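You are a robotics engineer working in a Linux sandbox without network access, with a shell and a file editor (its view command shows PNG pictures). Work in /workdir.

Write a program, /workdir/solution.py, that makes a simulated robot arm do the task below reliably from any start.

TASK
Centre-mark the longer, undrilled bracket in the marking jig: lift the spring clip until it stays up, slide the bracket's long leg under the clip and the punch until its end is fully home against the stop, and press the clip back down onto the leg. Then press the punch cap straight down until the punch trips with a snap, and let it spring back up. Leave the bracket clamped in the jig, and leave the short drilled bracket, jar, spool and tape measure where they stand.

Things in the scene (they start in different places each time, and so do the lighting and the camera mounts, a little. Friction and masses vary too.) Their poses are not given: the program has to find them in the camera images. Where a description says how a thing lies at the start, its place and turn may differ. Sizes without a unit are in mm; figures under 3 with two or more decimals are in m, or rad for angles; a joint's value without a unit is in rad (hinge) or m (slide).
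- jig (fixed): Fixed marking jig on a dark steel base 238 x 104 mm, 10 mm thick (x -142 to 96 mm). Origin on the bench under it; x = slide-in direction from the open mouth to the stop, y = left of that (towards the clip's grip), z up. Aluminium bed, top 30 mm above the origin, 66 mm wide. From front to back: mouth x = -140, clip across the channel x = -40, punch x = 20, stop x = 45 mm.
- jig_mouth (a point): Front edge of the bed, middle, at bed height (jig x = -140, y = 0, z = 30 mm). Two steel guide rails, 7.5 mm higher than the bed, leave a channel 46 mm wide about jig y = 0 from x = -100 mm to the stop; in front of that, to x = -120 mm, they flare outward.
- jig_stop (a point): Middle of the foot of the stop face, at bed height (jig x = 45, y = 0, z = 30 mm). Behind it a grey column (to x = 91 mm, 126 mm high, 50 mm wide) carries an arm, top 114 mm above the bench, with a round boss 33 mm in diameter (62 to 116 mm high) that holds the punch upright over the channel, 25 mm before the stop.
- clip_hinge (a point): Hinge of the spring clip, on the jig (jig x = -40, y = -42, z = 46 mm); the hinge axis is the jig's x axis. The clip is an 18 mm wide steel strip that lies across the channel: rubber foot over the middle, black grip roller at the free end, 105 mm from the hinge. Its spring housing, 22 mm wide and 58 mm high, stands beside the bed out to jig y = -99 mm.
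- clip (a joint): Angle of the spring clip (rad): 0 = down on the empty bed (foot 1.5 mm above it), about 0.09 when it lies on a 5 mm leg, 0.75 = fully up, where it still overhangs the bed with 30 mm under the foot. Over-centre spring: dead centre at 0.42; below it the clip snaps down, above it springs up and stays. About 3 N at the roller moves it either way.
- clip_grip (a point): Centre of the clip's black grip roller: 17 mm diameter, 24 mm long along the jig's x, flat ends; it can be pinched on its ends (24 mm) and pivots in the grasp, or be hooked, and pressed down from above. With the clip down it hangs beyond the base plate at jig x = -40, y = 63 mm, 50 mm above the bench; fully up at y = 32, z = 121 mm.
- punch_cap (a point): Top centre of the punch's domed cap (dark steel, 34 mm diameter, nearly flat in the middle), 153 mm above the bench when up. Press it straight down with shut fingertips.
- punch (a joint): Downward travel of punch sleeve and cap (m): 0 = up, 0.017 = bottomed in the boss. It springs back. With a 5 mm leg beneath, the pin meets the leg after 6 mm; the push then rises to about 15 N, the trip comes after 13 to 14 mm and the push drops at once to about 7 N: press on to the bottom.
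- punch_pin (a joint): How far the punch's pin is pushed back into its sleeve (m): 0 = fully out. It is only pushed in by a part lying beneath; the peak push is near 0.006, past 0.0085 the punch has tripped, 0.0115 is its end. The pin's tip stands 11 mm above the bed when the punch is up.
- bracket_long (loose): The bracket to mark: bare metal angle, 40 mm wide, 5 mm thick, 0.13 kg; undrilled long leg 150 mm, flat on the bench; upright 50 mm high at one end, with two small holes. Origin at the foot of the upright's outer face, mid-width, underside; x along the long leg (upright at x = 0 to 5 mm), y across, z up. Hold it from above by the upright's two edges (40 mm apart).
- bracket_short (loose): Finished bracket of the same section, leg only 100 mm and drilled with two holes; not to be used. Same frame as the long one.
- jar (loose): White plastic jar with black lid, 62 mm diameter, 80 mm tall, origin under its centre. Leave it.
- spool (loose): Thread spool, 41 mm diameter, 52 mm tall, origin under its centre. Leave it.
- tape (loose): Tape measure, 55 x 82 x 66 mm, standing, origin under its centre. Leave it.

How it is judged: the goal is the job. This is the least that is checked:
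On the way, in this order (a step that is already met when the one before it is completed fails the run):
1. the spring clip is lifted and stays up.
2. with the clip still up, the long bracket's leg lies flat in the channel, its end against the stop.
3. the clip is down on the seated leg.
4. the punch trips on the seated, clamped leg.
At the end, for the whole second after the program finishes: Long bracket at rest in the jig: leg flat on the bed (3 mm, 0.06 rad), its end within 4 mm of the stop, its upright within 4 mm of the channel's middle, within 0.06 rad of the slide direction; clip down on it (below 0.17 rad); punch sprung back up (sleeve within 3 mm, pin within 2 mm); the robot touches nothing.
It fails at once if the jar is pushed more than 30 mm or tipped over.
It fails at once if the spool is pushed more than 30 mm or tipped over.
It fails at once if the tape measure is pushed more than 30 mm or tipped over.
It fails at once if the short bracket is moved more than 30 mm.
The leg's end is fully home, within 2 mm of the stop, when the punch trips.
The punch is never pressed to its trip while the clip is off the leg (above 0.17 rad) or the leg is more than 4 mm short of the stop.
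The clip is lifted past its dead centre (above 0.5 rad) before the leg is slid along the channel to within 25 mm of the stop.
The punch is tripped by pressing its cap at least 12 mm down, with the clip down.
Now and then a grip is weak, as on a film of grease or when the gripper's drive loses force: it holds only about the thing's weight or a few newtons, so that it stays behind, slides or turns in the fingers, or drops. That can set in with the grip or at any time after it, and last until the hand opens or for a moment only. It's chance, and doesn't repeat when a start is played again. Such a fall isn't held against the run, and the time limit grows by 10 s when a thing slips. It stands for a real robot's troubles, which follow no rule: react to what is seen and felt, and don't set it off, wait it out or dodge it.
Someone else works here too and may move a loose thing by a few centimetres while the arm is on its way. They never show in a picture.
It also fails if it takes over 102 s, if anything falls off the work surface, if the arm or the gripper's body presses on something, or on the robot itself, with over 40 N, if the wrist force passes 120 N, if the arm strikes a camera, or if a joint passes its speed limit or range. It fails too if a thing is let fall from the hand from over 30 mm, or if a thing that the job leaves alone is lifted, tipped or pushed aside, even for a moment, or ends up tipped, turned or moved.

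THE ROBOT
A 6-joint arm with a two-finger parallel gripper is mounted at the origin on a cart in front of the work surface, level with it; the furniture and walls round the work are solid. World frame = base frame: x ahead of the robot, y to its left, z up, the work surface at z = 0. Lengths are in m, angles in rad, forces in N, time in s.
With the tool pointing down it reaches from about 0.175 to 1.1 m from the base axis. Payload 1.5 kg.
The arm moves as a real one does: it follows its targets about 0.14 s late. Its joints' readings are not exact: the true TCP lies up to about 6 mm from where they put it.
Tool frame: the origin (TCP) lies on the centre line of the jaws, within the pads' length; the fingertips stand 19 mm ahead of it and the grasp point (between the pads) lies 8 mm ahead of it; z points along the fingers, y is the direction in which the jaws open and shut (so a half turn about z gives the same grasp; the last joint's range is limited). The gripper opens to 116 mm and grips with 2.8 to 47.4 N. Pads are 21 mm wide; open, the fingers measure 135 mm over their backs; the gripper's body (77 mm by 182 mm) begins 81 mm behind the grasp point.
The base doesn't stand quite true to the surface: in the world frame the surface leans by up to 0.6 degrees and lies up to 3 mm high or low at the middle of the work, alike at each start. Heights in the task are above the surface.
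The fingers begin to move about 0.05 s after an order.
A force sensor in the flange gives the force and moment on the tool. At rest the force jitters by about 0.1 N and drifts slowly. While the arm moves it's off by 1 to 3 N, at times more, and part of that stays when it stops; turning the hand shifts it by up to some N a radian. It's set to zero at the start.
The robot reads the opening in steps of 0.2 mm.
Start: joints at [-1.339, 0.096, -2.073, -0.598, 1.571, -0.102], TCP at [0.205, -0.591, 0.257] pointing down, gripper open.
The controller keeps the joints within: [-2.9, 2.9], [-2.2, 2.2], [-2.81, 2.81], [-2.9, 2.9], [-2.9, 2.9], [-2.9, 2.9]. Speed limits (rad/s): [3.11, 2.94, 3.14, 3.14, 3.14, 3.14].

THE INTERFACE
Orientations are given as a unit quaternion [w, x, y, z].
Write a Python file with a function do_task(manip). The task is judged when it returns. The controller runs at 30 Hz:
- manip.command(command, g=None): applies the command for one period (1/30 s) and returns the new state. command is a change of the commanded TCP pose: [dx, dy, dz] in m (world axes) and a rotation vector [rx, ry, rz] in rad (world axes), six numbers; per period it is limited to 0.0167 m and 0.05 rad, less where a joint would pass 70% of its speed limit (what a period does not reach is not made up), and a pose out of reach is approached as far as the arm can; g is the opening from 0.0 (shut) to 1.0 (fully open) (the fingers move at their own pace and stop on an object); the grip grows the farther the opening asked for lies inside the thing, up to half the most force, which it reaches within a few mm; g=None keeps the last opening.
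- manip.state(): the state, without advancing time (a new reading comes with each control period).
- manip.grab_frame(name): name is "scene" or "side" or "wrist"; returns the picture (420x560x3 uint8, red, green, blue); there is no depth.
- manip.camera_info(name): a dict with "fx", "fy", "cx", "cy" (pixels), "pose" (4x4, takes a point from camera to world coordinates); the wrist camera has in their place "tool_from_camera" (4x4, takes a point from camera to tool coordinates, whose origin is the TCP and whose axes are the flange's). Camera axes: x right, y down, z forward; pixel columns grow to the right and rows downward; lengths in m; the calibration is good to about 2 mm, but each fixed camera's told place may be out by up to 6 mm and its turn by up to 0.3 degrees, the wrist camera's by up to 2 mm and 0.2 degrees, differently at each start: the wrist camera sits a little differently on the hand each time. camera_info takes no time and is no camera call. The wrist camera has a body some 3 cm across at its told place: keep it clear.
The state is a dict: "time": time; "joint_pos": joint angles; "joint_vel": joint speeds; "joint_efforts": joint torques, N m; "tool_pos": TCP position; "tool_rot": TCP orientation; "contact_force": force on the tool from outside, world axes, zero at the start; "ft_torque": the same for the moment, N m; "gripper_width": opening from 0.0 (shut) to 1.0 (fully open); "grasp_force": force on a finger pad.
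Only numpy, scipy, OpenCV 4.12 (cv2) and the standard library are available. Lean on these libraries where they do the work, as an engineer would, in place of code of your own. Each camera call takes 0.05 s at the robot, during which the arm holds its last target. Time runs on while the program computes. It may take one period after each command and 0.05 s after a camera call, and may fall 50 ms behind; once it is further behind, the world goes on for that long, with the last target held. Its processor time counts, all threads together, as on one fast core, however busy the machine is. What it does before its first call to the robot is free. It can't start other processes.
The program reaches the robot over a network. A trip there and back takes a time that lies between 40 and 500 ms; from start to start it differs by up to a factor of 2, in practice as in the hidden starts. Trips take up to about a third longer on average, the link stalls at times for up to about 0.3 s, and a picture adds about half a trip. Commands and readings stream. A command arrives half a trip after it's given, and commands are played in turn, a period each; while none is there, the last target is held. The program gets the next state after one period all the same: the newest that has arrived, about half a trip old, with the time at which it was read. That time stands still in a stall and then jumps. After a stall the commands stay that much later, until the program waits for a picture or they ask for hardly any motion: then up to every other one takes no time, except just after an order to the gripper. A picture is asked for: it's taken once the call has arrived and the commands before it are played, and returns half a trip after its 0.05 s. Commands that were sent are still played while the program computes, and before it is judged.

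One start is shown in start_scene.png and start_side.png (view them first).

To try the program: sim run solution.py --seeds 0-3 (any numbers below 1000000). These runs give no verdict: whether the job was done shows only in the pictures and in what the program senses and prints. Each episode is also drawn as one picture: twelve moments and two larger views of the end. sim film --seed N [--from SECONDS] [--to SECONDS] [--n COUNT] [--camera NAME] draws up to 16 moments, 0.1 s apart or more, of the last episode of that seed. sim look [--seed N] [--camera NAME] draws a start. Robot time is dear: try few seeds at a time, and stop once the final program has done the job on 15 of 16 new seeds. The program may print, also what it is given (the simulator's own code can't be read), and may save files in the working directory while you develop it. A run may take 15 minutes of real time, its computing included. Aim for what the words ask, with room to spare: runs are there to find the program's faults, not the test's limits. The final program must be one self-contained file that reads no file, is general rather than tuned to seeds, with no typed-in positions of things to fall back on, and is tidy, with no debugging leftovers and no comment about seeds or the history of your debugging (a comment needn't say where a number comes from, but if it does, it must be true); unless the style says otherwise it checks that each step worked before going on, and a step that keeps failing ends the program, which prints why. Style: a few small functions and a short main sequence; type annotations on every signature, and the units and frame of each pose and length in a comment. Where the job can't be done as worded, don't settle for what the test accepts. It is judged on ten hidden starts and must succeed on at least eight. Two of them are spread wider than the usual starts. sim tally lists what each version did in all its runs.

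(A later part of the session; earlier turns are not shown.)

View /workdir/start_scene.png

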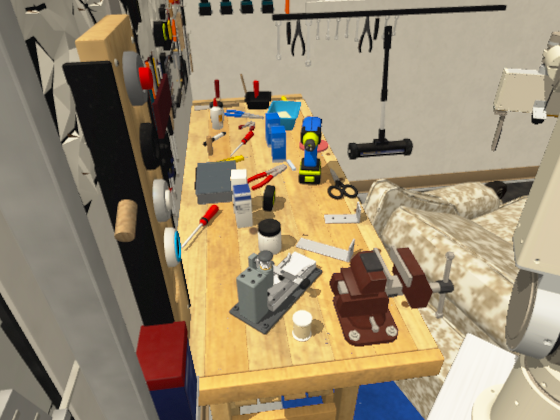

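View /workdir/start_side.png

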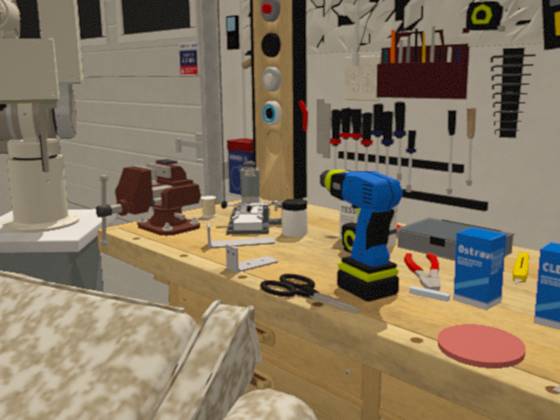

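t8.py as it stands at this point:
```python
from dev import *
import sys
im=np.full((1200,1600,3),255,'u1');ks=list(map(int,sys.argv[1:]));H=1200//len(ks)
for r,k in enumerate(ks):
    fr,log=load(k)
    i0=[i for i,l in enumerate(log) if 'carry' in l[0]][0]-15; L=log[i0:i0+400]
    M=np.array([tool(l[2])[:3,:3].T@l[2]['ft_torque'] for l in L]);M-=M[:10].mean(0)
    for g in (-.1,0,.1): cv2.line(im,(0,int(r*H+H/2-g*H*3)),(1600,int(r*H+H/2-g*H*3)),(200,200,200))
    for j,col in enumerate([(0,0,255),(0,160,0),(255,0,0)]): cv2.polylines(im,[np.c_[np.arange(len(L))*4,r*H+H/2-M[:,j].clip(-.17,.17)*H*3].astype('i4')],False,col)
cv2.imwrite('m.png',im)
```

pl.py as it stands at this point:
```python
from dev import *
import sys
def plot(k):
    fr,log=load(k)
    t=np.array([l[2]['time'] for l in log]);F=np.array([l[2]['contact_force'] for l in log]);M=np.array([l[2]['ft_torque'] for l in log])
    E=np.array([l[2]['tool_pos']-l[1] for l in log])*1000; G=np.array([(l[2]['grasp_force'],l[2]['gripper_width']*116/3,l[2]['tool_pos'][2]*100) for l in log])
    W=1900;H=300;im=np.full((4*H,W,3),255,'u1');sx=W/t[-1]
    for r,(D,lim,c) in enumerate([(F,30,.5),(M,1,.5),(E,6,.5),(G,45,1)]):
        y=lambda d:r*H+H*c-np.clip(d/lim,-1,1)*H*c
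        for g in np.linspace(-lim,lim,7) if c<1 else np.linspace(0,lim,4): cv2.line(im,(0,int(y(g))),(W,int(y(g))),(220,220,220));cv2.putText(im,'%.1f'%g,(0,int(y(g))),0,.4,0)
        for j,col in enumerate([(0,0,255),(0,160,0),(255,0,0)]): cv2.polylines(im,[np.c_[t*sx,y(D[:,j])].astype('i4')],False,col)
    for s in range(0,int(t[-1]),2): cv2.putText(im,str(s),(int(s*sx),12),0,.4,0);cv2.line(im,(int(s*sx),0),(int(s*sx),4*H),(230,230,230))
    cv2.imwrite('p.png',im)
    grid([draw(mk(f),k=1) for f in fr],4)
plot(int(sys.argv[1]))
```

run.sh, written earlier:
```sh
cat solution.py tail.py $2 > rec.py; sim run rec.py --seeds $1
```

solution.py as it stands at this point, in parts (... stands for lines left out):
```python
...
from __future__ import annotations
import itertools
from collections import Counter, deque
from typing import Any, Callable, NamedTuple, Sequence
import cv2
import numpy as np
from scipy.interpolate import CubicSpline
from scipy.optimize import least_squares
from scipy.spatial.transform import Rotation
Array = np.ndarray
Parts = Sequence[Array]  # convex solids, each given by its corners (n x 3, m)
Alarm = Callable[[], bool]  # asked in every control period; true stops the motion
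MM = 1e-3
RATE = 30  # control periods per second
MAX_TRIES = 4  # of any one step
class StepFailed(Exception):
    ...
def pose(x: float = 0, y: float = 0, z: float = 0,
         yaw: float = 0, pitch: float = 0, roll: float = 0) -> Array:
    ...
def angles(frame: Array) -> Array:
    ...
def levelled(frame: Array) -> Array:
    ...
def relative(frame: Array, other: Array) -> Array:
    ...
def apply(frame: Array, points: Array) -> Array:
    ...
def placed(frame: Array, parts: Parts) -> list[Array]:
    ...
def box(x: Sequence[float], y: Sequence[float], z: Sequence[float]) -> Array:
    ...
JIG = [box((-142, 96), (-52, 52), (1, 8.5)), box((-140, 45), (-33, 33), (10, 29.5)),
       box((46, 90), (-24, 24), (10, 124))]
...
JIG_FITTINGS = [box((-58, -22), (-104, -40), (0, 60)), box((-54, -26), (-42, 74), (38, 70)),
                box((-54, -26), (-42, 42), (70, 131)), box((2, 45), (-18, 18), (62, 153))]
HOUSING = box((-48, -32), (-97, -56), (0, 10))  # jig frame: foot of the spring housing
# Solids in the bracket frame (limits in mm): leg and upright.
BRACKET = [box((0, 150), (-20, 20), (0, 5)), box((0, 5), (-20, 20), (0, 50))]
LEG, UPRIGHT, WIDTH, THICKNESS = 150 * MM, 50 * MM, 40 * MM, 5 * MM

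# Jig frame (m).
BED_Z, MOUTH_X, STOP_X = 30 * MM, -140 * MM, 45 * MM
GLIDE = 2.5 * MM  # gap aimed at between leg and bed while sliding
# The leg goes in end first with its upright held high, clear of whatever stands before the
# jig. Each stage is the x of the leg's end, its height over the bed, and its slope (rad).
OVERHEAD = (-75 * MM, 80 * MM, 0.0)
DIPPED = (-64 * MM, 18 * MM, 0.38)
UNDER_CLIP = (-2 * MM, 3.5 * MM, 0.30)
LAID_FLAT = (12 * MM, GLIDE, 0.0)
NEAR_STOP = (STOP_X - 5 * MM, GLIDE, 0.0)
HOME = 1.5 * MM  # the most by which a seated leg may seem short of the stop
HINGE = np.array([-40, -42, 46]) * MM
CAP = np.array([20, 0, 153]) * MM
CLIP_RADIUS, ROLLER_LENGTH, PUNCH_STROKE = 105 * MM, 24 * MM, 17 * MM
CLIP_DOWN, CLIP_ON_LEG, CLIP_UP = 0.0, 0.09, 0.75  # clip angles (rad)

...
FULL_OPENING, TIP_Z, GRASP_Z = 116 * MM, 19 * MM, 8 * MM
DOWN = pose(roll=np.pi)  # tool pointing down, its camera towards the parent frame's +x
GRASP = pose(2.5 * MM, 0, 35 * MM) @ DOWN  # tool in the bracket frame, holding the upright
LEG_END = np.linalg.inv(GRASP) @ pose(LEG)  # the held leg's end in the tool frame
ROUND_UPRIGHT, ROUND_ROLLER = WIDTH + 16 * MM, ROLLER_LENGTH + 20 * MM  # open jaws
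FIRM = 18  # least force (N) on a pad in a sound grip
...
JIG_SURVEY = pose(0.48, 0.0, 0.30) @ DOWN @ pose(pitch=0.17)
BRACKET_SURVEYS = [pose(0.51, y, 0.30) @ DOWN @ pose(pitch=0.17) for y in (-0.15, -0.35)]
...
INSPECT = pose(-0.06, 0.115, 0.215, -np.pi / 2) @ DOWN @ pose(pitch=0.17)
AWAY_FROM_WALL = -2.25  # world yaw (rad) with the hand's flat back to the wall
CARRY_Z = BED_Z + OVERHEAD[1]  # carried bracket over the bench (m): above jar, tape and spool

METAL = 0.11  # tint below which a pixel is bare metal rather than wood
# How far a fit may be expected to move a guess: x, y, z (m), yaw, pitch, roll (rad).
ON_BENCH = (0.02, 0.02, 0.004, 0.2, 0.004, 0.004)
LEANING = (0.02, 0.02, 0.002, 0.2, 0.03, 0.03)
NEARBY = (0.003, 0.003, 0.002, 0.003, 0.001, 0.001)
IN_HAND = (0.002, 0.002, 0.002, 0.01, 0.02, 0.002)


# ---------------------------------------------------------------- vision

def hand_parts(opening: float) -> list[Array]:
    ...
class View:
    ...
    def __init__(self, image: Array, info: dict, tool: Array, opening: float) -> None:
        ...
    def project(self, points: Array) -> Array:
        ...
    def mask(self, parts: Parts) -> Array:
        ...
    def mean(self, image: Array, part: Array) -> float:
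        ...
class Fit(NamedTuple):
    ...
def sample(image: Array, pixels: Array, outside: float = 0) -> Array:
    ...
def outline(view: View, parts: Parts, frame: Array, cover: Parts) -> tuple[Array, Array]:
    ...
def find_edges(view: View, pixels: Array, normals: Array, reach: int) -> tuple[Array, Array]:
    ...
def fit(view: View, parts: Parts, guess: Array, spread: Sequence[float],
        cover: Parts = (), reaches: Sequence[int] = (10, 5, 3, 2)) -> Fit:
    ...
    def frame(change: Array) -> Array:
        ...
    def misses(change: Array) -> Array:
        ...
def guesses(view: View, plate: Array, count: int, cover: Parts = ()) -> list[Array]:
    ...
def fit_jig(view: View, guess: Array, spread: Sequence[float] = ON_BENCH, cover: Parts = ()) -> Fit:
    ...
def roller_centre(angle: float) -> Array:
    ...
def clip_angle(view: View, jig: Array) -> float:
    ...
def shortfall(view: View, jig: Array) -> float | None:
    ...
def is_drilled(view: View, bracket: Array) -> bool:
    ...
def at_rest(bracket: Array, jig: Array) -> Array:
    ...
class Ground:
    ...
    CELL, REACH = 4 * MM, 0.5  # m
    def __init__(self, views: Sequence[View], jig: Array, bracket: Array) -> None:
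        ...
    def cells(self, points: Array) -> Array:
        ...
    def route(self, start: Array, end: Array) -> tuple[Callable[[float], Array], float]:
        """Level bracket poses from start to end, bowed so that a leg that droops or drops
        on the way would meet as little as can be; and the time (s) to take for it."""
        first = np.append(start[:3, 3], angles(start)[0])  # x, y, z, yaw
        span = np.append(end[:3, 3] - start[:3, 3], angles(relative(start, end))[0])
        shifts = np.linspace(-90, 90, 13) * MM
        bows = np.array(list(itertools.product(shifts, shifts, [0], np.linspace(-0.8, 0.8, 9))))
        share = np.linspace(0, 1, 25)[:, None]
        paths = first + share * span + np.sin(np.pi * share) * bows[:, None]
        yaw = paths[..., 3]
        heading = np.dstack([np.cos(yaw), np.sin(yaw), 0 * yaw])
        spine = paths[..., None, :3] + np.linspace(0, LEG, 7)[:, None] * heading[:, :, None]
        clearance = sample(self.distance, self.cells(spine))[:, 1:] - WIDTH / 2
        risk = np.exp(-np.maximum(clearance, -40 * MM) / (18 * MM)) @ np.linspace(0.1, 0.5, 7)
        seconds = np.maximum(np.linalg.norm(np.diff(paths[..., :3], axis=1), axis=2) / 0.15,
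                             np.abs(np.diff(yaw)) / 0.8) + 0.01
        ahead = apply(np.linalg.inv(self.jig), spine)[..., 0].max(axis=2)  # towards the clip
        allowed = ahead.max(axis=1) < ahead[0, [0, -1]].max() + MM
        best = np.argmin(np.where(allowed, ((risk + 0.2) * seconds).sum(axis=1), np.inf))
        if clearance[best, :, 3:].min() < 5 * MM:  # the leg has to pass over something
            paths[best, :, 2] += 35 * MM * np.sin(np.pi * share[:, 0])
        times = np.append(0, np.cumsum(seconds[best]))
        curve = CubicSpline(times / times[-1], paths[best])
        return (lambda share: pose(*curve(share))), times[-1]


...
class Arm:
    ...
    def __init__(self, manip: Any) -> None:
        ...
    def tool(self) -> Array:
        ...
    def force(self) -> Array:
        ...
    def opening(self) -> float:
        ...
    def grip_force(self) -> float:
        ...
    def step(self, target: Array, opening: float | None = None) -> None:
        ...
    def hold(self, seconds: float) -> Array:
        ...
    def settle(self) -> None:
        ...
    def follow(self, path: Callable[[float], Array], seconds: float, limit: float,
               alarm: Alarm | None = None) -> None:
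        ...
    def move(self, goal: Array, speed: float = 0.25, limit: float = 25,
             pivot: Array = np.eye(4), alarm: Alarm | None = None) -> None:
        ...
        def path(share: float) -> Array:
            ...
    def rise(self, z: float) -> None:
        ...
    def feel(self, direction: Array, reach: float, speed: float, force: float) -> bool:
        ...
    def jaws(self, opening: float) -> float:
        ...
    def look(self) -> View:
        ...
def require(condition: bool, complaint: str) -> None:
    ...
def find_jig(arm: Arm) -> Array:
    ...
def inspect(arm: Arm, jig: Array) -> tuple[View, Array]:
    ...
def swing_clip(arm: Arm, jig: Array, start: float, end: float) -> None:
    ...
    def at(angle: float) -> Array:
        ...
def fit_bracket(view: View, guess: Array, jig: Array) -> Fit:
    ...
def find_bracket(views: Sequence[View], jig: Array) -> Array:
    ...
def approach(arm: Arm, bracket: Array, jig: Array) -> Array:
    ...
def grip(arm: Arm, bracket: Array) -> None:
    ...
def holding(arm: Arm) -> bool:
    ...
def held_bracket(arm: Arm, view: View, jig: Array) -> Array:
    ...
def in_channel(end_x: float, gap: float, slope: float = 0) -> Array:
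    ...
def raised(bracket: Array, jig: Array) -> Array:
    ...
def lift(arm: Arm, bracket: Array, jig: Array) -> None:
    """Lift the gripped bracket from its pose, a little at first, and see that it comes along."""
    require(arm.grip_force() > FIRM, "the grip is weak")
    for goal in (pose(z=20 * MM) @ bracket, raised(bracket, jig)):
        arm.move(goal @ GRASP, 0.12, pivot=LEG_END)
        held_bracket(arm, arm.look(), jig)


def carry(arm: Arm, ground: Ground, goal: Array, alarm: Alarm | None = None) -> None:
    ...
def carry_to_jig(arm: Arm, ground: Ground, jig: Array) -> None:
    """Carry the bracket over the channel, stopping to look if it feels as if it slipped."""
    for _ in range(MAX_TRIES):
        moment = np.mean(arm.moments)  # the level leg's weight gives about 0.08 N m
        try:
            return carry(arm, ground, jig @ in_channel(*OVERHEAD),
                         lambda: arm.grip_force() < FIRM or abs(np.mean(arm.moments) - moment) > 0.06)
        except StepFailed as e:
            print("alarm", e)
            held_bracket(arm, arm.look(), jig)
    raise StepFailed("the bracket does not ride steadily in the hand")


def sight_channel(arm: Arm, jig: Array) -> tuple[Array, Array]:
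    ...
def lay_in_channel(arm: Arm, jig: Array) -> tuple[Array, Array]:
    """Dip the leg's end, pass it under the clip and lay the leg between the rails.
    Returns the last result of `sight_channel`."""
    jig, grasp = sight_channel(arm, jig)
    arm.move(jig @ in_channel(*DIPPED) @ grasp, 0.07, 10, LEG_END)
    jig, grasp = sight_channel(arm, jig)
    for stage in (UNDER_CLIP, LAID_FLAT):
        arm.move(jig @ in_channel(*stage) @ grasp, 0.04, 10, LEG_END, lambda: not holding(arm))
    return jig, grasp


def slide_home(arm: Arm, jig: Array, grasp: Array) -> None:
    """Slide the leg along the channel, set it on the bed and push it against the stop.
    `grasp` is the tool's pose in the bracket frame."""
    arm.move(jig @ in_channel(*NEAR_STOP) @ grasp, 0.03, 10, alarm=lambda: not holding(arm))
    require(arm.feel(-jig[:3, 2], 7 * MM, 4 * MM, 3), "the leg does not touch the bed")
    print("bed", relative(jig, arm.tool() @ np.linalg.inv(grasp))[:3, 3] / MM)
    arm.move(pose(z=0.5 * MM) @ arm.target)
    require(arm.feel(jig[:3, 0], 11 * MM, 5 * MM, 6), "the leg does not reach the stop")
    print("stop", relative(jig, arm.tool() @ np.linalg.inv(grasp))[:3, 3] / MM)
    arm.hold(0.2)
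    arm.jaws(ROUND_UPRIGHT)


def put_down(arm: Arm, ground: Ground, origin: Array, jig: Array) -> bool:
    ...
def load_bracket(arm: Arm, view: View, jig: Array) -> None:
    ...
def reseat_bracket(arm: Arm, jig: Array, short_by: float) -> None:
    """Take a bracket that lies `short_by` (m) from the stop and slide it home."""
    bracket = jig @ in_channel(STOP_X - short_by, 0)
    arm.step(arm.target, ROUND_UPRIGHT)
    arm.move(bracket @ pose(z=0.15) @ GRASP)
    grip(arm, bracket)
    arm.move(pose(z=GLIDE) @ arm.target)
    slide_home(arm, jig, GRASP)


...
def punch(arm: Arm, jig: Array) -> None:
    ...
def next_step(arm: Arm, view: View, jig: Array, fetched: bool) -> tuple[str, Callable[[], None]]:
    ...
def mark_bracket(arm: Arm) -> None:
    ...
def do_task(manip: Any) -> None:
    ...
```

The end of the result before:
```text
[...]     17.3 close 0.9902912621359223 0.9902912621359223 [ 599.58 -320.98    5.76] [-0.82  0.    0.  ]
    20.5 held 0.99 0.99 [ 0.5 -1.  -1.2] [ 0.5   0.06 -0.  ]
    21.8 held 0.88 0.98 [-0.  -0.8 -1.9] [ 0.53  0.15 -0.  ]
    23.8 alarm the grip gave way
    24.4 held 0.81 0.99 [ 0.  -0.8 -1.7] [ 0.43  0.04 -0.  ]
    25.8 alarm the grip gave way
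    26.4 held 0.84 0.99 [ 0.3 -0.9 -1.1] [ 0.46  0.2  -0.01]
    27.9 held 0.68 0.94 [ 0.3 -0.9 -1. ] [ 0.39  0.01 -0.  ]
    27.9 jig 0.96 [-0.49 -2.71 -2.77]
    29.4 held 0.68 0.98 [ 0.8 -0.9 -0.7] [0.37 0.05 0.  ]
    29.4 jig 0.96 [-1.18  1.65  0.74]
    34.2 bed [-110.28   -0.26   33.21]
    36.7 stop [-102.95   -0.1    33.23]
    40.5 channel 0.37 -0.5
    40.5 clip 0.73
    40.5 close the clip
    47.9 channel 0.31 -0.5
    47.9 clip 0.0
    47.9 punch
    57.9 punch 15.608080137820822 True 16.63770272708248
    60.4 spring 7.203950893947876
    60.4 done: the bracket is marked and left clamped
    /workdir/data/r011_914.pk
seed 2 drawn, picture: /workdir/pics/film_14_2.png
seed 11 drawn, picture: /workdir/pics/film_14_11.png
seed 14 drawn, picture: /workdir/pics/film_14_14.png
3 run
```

```bash
cd /workdir; python3 t8.py 10 11 12; cp m.png n.png; python3 pl.py 11; sim film --seed 14 --from 25 --to 35 --n 12 --camera side
```

View /workdir/n.png

View /workdir/p.png

View /workdir/m.png

```text
picture: /workdir/pics/part_2_14.png
```

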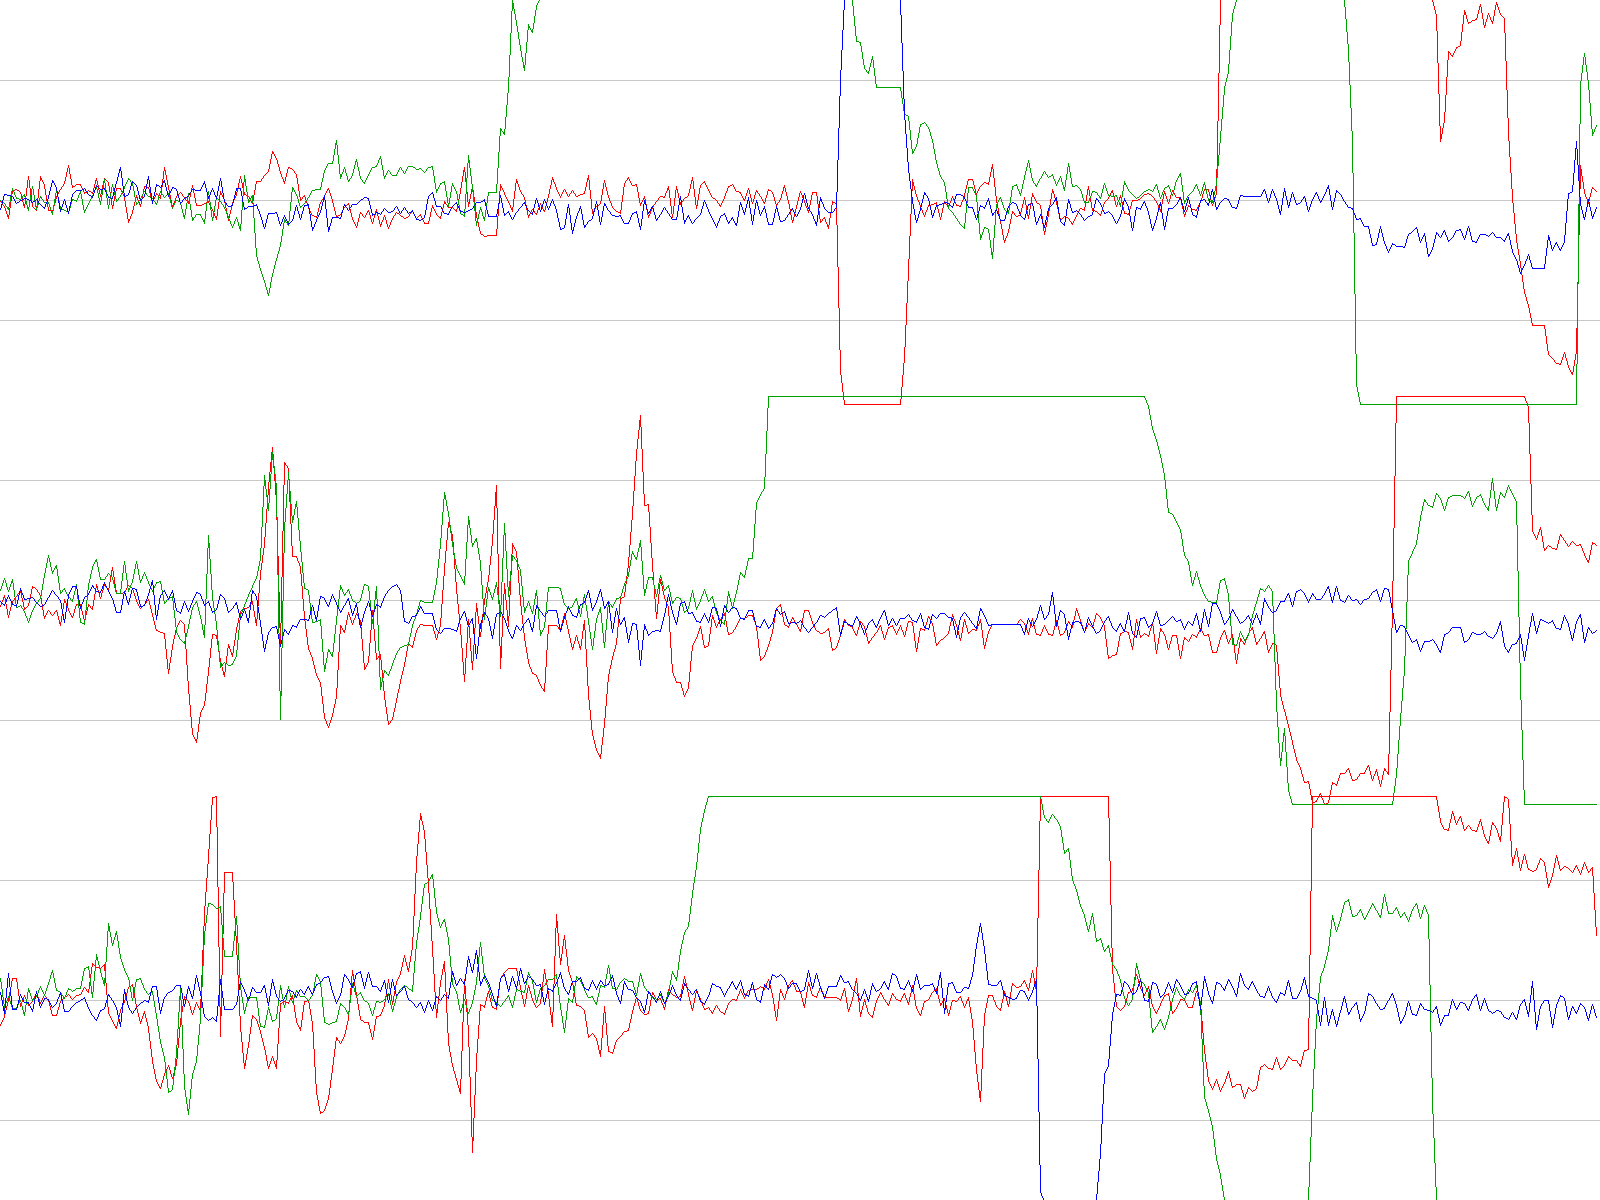

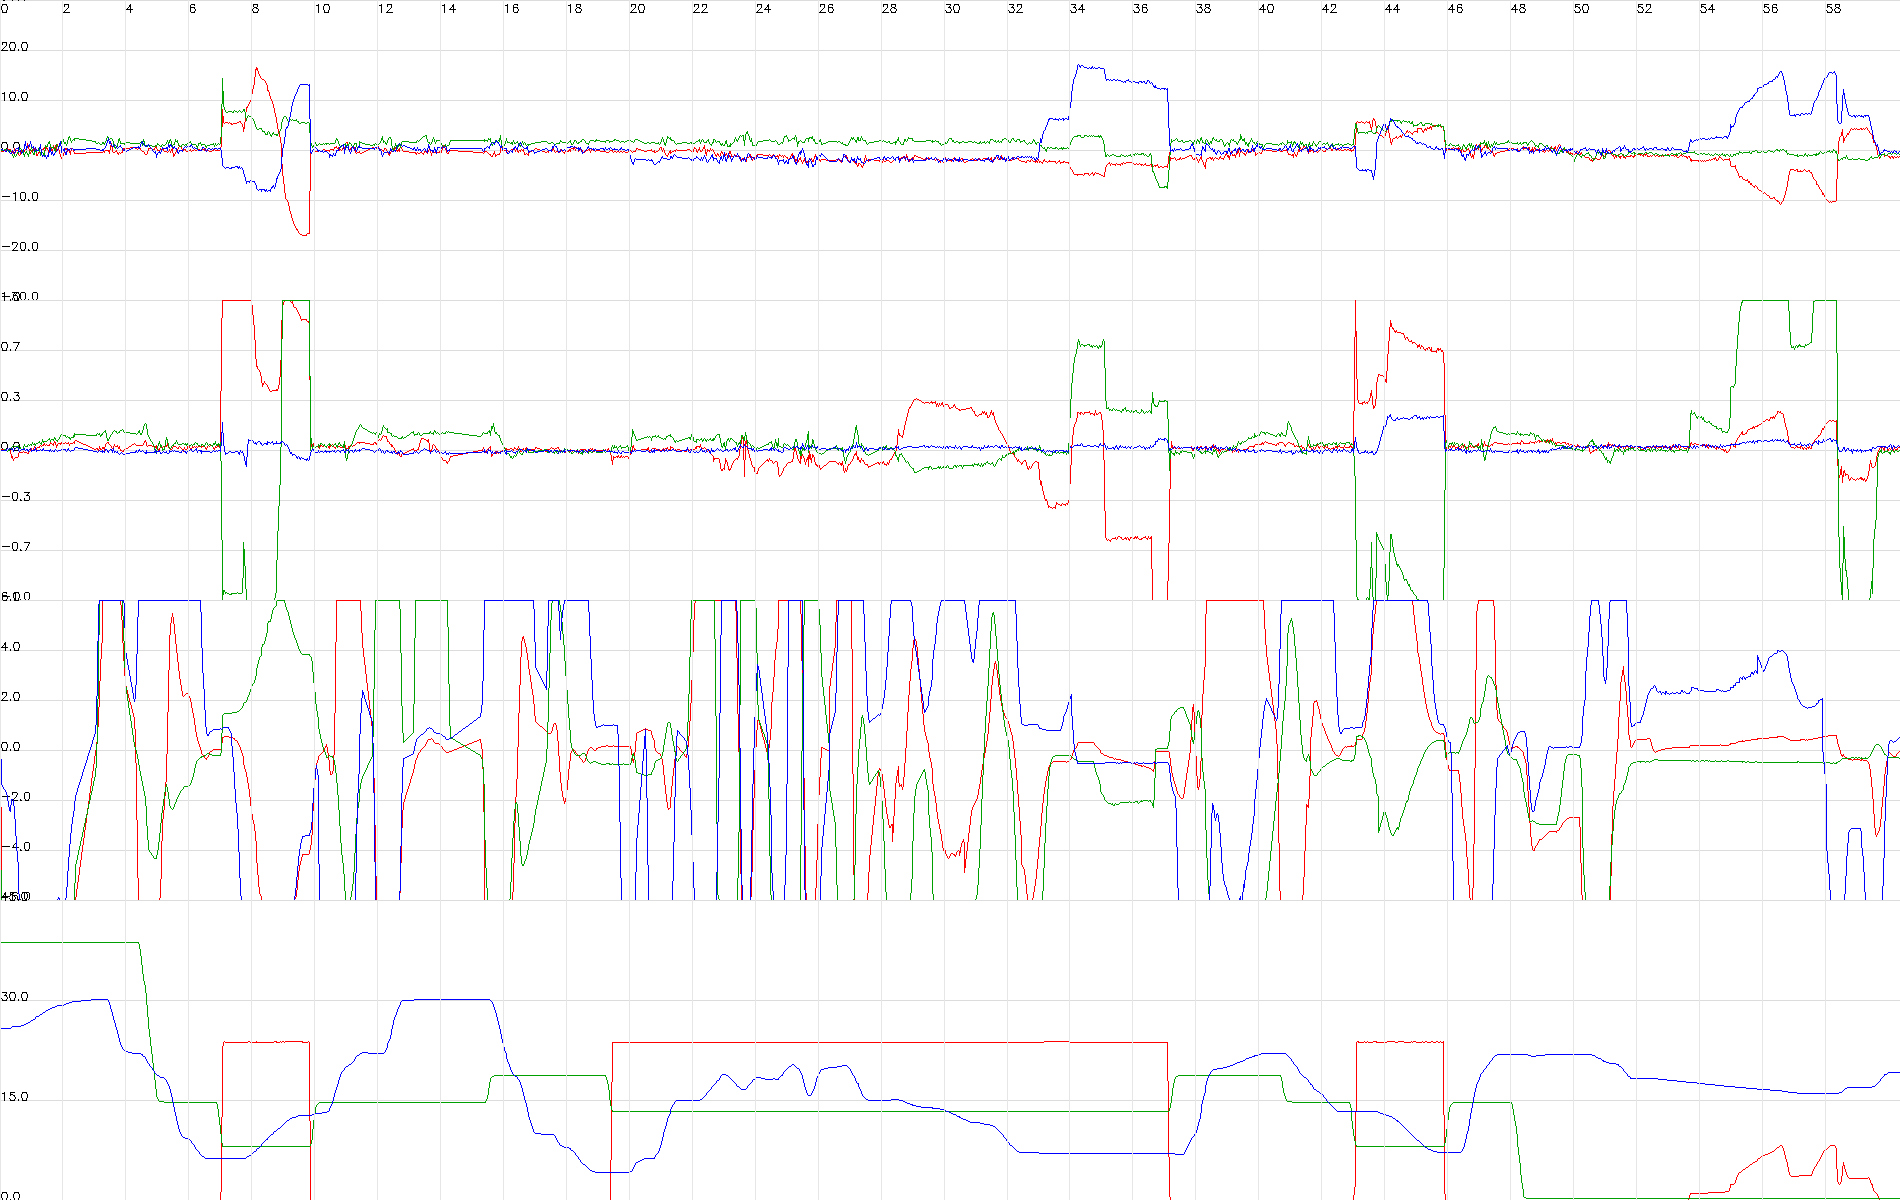

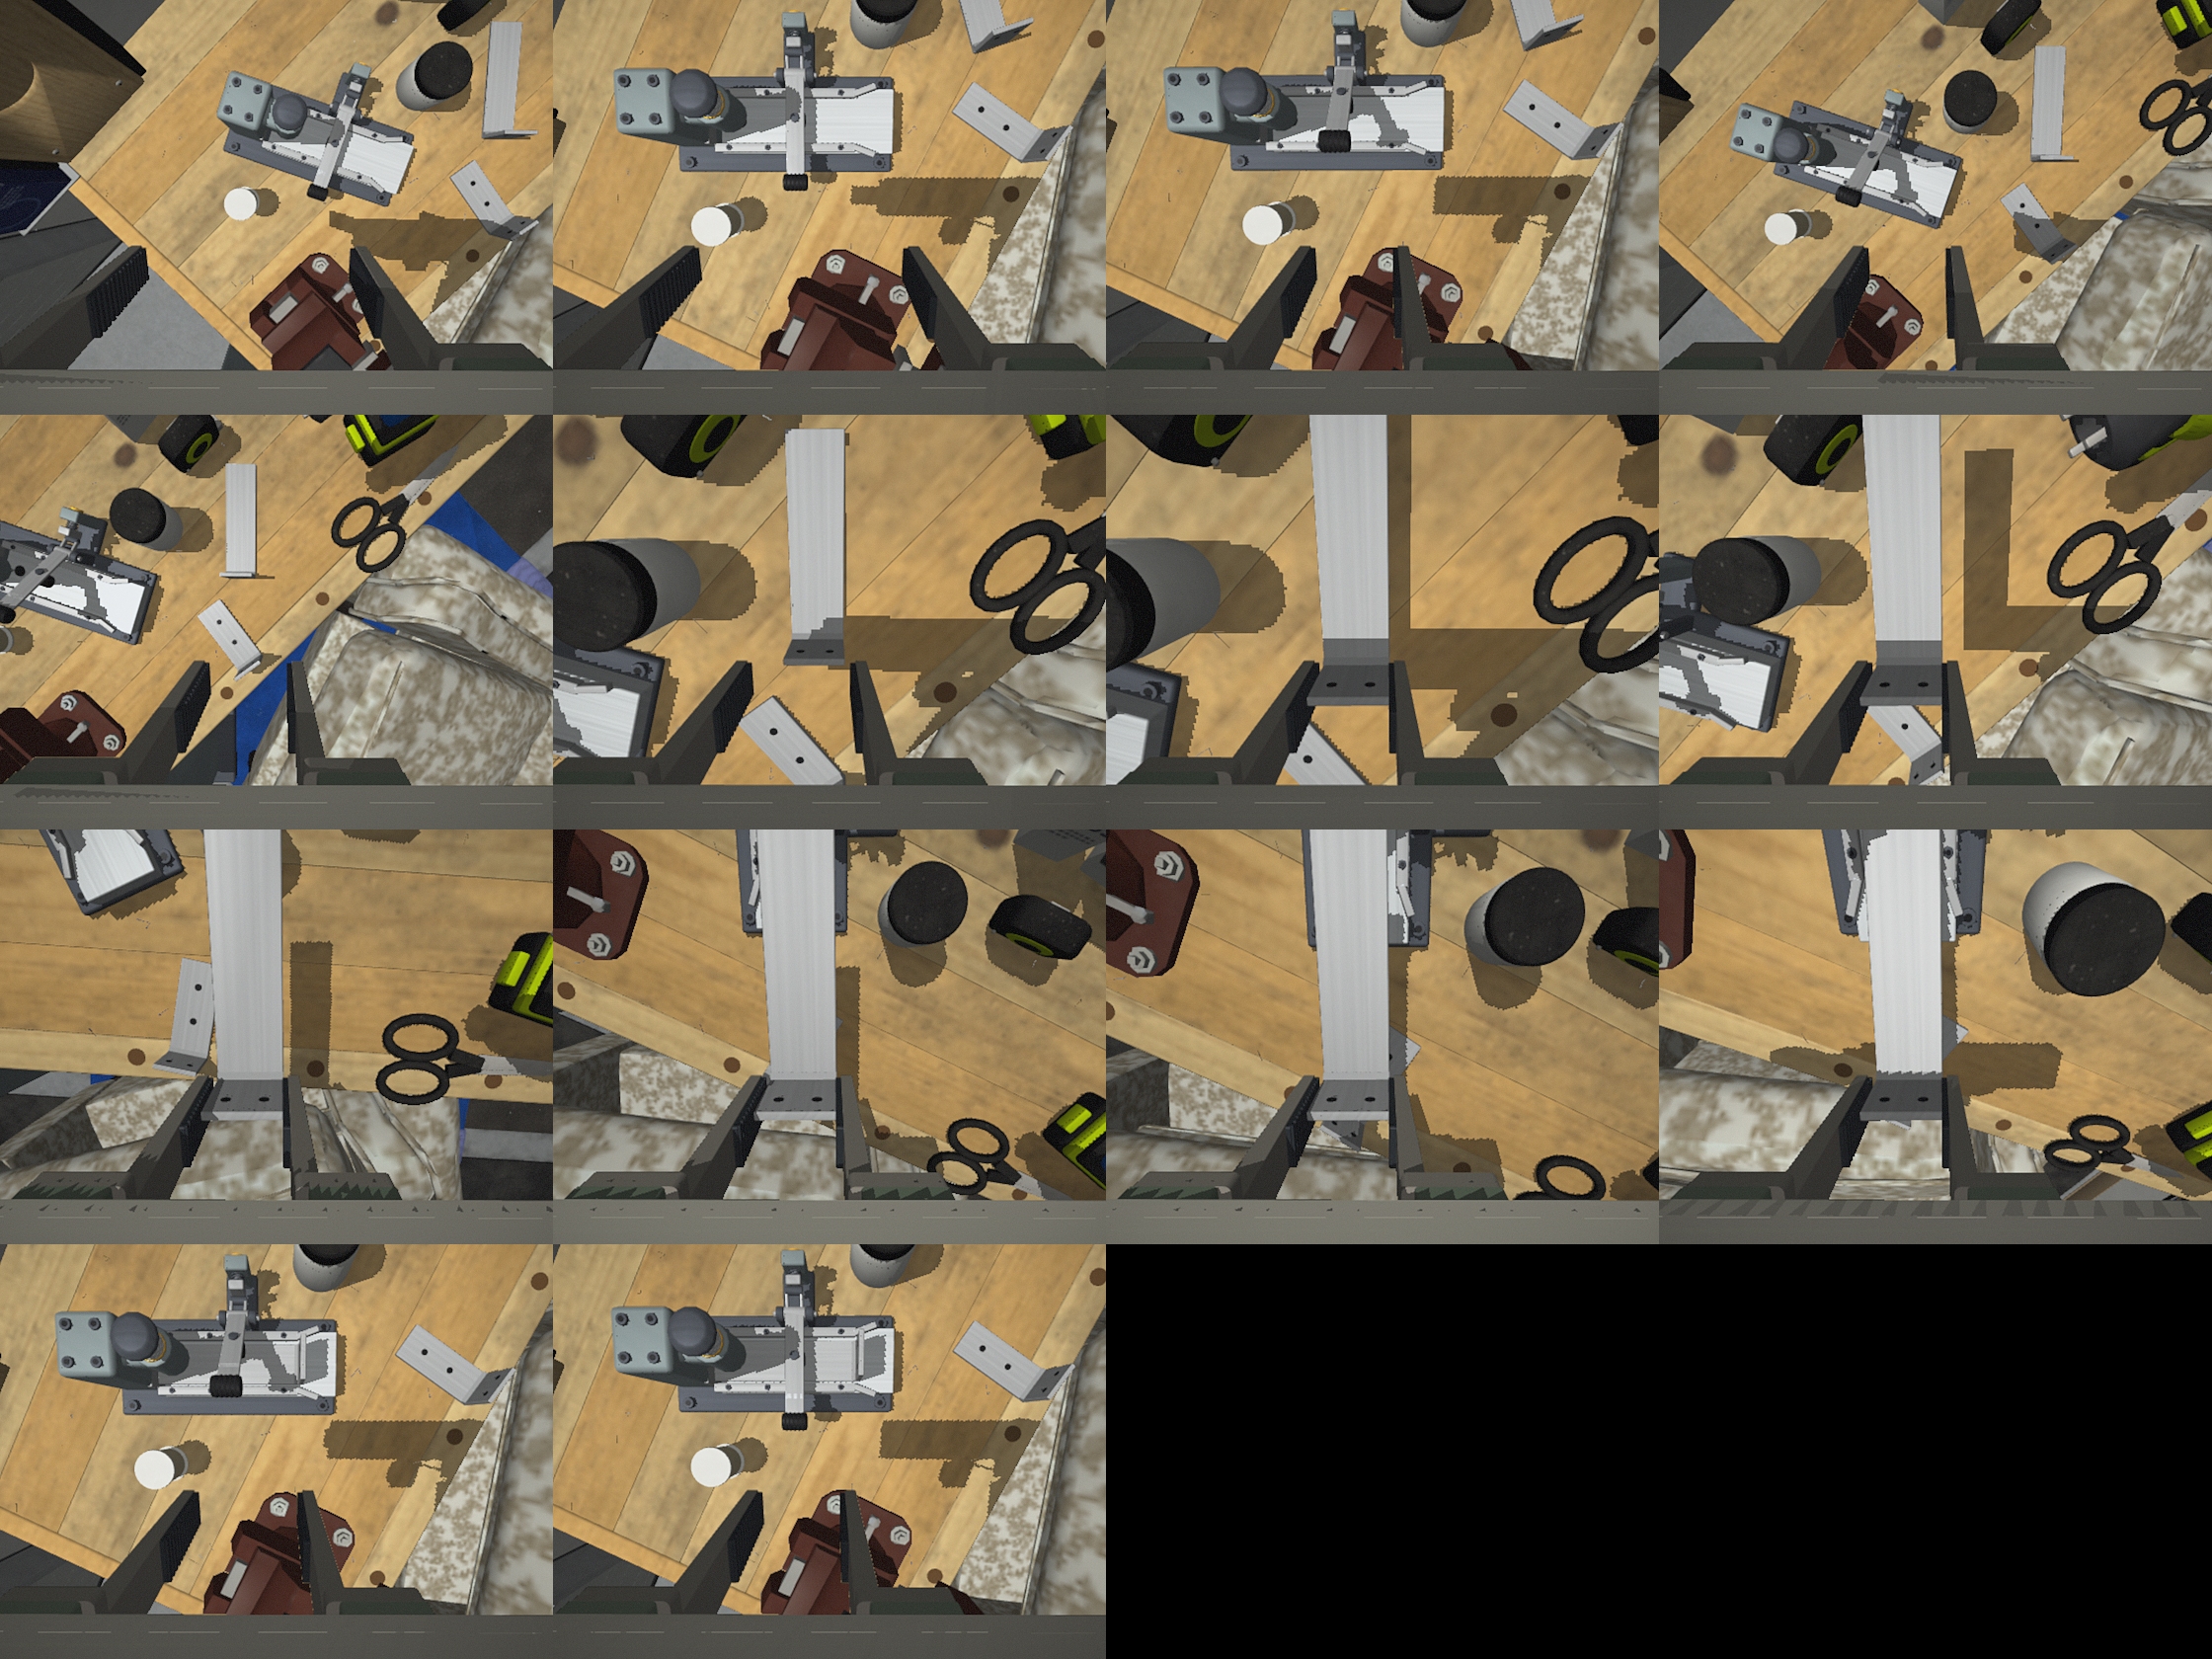

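```bash
cd /workdir; python3 - <<'E'
s=open('solution.py').read()
def rep(a,b):
    global s
    assert s.count(a)==1,a
    s=s.replace(a,b)
rep("maxlen=6","maxlen=8")
rep("abs(np.mean(arm.moments) - moment) > 0.06","min(arm.moments) - moment > 0.04")
rep("moment = np.mean(arm.moments)  # the level leg's weight gives about 0.08 N m","moment = np.median(arm.moments)  # rises by about 0.08 N m if the leg's weight goes")
rep("paths[best, :, 2] += 35 * MM * np.sin(np.pi * share[:, 0])","paths[best, :, 2] = np.maximum(paths[best, :, 2],\n                                           end[2, 3] + 25 * MM * np.sin(np.pi * share[:, 0]))")
rep("axis=2) / 0.15,","axis=2) / 0.13,")
rep("np.abs(np.diff(yaw)) / 0.8) + 0.01","np.abs(np.diff(yaw)) / 0.8) + 0.015")
rep('''    jig, grasp = sight_channel(arm, jig)
    arm.move(jig @ in_channel(*DIPPED) @ grasp, 0.07, 10, LEG_END)''','''    held_bracket(arm, arm.look(), jig)
    arm.move(jig @ in_channel(*DIPPED) @ GRASP, 0.07, 10, LEG_END)''')
rep("Returns the last result of","Returns the result of")
rep("GLIDE = 2.5 * MM  # gap aimed at between leg and bed while sliding\n","")
rep("(12 * MM, GLIDE, 0.0)","(12 * MM, 2 * MM, 0.012)")
rep("(STOP_X - 5 * MM, GLIDE, 0.0)","(STOP_X - 5 * MM, 2 * MM, 0.012)")
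rep("arm.move(pose(z=GLIDE) @ arm.target)","arm.move(jig @ in_channel(STOP_X - short_by - MM, *NEAR_STOP[1:]) @ GRASP)")
rep("arm.move(pose(z=0.5 * MM) @ arm.target)","arm.move(pose(z=MM) @ arm.target)")
rep("-jig[:3, 2], 7 * MM","-jig[:3, 2], 9 * MM")
rep("NEARBY = (0.003, 0.003, 0.002,","NEARBY = (0.003, 0.003, 0.001,")
open('solution.py','w').write(s)
E
cat > f_carry.py <<'E'
# test harness: let go of the bracket once, part-way through a phase
_S=dict(n=0,done=False)
def FAULT(r,w,g):
    if not _S['done'] and PHASE in w:
        _S['n']+=1
        if _S['n']==AT: print('*** let go'); return 44/116
        if _S['n']==AT+7: _S['done']=True; return 0.0
    return g
E
for p in "carry_to_jig 35 a" "lay_in_channel 85 b" "lay_in_channel 40 c"; do set -- $p; (cat f_carry.py; echo "PHASE='$1';AT=$2") > f_$3.py; done
sh run.sh 15 f_a.py; sh run.sh 16 f_b.py; sh run.sh 17 f_c.py
```

```text
seed 15: ran (96.67 s, 2.39 s of it while the program computed)
  peaks (forces smoothed over 0.04 s; joint_speed as a share of its limit): {'wrist_N': 25.31, 'joint_speed': 0.49}
  printed:
    4.4 clip 0.0
    4.4 lift the clip
    11.9 clip 0.73
    11.9 load the bracket
    15.1 found [(240, 0.9), (236, 0.67)]
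    19.2 close 0.6966824644549763 0.7819148936170213 [ 524.46 -110.72    5.8 ] [-140.99    0.      0.  ]
    19.2   the bracket is no longer where it was
    22.9 channel 0.0 29.25
    22.9 clip 0.73
    22.9 load the bracket
    26.0 found [(249, 1.0), (236, 0.92), (249, 1.0), (230, 0.66)]
    28.1 close 0.9951456310679612 0.9951456310679612 [ 404.74 -202.92    4.1 ] [39.03  0.    0.  ]
    31.1 held 1.0 1.0 [ 0.4  1.3 -0.3] [-1.31  0.94 -0.  ]
    32.4 held 0.88 1.0 [ 0.   1.3 -0.6] [-1.35  0.75 -0.  ]
    33.5 *** let go
    34.1 alarm the grip gave way
    34.8   the bracket slid out of the fingers
    38.0 channel 0.0 29.25
    38.0 clip 0.73
    38.0 load the bracket
    41.1 found [(352, 0.99), (273, 0.83), (352, 0.99), (272, 0.78)]
    43.1 close 0.9807692307692307 0.9807692307692307 [ 502.91 -262.14    6.3 ] [7.71 0.   0.  ]
    46.1 held 1.0 1.0 [ 0.4  1.3 -1. ] [-0.6   0.59  0.  ]
    47.4 held 1.0 1.0 [ 0.4  1.3 -0.9] [-0.59  0.6  -0.  ]
    49.3 alarm the grip gave way
    49.8 held 1.0 1.0 [-1.1  1.8 -5.7] [-1.09  3.66 -0.01]
    53.6   the bracket slipped in the fingers: gripping it anew
    54.6 close 0.985781990521327 0.985781990521327 [ 503.43 -260.81    5.87] [6.84 0.   0.  ]
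    57.9 held 1.0 1.0 [ 0.7  1.3 -0.6] [-0.74  0.53  0.  ]
    59.1 held 1.0 1.0 [ 0.7  1.3 -0.5] [-0.77  0.55 -0.  ]
    61.4 held 1.0 1.0 [ 0.6  1.3 -1.7] [-0.75  0.04 -0.  ]
    62.8 held 0.97 1.0 [ 0.   1.4 -2.1] [-0.7   0.32 -0.01]
    62.9 jig 0.98 [-2.46  0.34 -1.41]
    68.5 bed [-110.24   -1.1    30.86]
    71.1 stop [-104.95    0.06   32.92]
    74.9 channel 0.22 0.5
    74.9 clip 0.73
    74.9 close the clip
    82.1 channel 0.22 0.25
    82.1 clip 0.03
    82.1 punch
    92.6 punch 15.74727033307756 True 18.298601462000075
    95.2 spring 7.568795897675106
    95.2 done: the bracket is marked and left clamped
    /workdir/data/r013_914.pk
seed 15 drawn, picture: /workdir/pics/film_15_15.png
1 run
seed 16: ran (58.3 s, 2.81 s of it while the program computed)
  peaks (forces smoothed over 0.04 s; joint_speed as a share of its limit): {'wrist_N': 96.33, 'joint_speed': 0.4}; upsets: ['bracket_long was moved 20 mm at 5.5 s']
  printed:
    4.2 clip 0.0
    4.2 lift the clip
    11.8 clip 0.75
    11.8 load the bracket
    15.4 found [(349, 0.98), (261, 0.72), (349, 0.93), (263, 0.77)]
    17.4 close 0.9952380952380953 0.9952380952380953 [ 518.66 -312.3     6.19] [17.77  0.    0.  ]
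    20.5 held 0.99 0.99 [ 0.1 -0.3 -1.3] [ 0.2   0.16 -0.01]
    21.8 held 0.95 0.99 [ 0.3 -0.3 -0.9] [ 0.22  0.34 -0.  ]
    24.0 alarm the grip gave way
    24.5 held 0.86 0.98 [ 0.4 -0.3 -1.1] [ 0.16  0.22 -0.01]
    26.0 held 0.84 0.99 [ 0.4 -0.2 -1.2] [ 0.1   0.06 -0.01]
    27.4 held 0.82 0.99 [-0.3 -0.3 -2.8] [ 0.35 -0.21 -0.01]
    27.4 jig 0.97 [-1.41 -1.94 -0.94]
    28.7 *** let go
    30.2   the hand met resistance
    34.1 channel 0.0 48.75
    34.1 clip 0.75
    34.1 load the bracket
    37.5 found [(156, 1.0), (156, 0.73)]
    39.7 close 0.5721153846153846 0.6197916666666666 [ 384.21 -235.51    5.02] [11.97  0.    0.  ]
    39.7   the bracket is no longer where it was
    41.8 channel 0.0 54.5
    41.8 clip 0.73
    41.8 load the bracket
    45.0 found [(155, 1.0), (155, 0.73)]
    47.1 close 0.5673076923076923 0.6243386243386243 [ 383.11 -234.89    5.41] [12.  0.  0.]
    47.1   the bracket is no longer where it was
    49.3 channel 0.0 48.5
    49.3 clip 0.73
    49.3 load the bracket
    52.6 found [(156, 1.0), (156, 0.73)]
    54.8 close 0.569377990430622 0.6197916666666666 [ 383.06 -234.68    5.31] [12.03  0.    0.  ]
    54.8   the bracket is no longer where it was
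    56.9 channel 0.0 48.25
    56.9 clip 0.73
    56.9 giving up: cannot load the bracket: the bracket is no longer where it was
    /workdir/data/r014_914.pk
seed 16 drawn, picture: /workdir/pics/film_16_16.png
1 run
seed 17: ran (78.38 s, 2.53 s of it while the program computed)
  peaks (forces smoothed over 0.04 s; joint_speed as a share of its limit): {'wrist_N': 24.1, 'joint_speed': 0.41}
  printed:
    4.1 clip 0.0
    4.1 lift the clip
    11.4 clip 0.73
    11.4 load the bracket
    15.1 found [(320, 0.97), (241, 0.72), (320, 0.99), (251, 0.8)]
    17.0 close 0.9951456310679612 0.9951456310679612 [ 563.19 -325.15    6.76] [11.4  0.   0. ]
    20.0 held 0.99 1.0 [ 0.  -0.3 -1.2] [-0.07  0.2  -0.01]
    21.3 held 0.99 0.99 [ 0.  -0.3 -1.1] [-0.04  0.31 -0.  ]
    23.4 alarm the grip gave way
    23.9 held 0.99 0.99 [-0.  -0.3 -1. ] [-0.03  0.54 -0.01]
    25.2 held 0.98 0.98 [-0.1 -0.4 -0.7] [ 0.11  0.75 -0.01]
    26.2 *** let go
    26.6   the bracket slid out of the fingers
    29.9 channel 0.0 28.75
    29.9 clip 0.73
    29.9 load the bracket
    33.5 found [(347, 0.9), (293, 0.83), (347, 1.0), (292, 0.74)]
    37.4 close 0.990521327014218 0.990521327014218 [ 550.78 -199.68    4.14] [132.31   0.     0.  ]
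    40.4 held 1.0 1.0 [ 0.3 -0.  -0.1] [0.02 1.28 0.01]
    41.7 held 1.0 1.0 [ 0.4  0.  -0.3] [-0.03  1.13  0.  ]
    43.7 held 1.0 1.0 [ 0.7 -0.  -0.2] [-0.06  0.84  0.  ]
    45.1 held 0.99 0.99 [ 0.5  0.1 -1.7] [-0.05  0.08 -0.  ]
    45.1 jig 0.94 [ 0.87  0.62 -2.94]
    50.7 bed [-110.36   -0.45   31.07]
    52.9 stop [-105.16    0.37   32.26]
    56.5 channel 0.57 -0.25
    56.5 clip 0.73
    56.5 close the clip
    63.7 channel 0.53 -0.0
    63.7 clip 0.05
    63.7 punch
    74.6 punch 15.580471490349245 True 18.4173261072324
    77.0 spring 6.933268358745808
    77.0 done: the bracket is marked and left clamped
    /workdir/data/r015_914.pk
seed 17 drawn, picture: /workdir/pics/film_17_17.png
1 run
```

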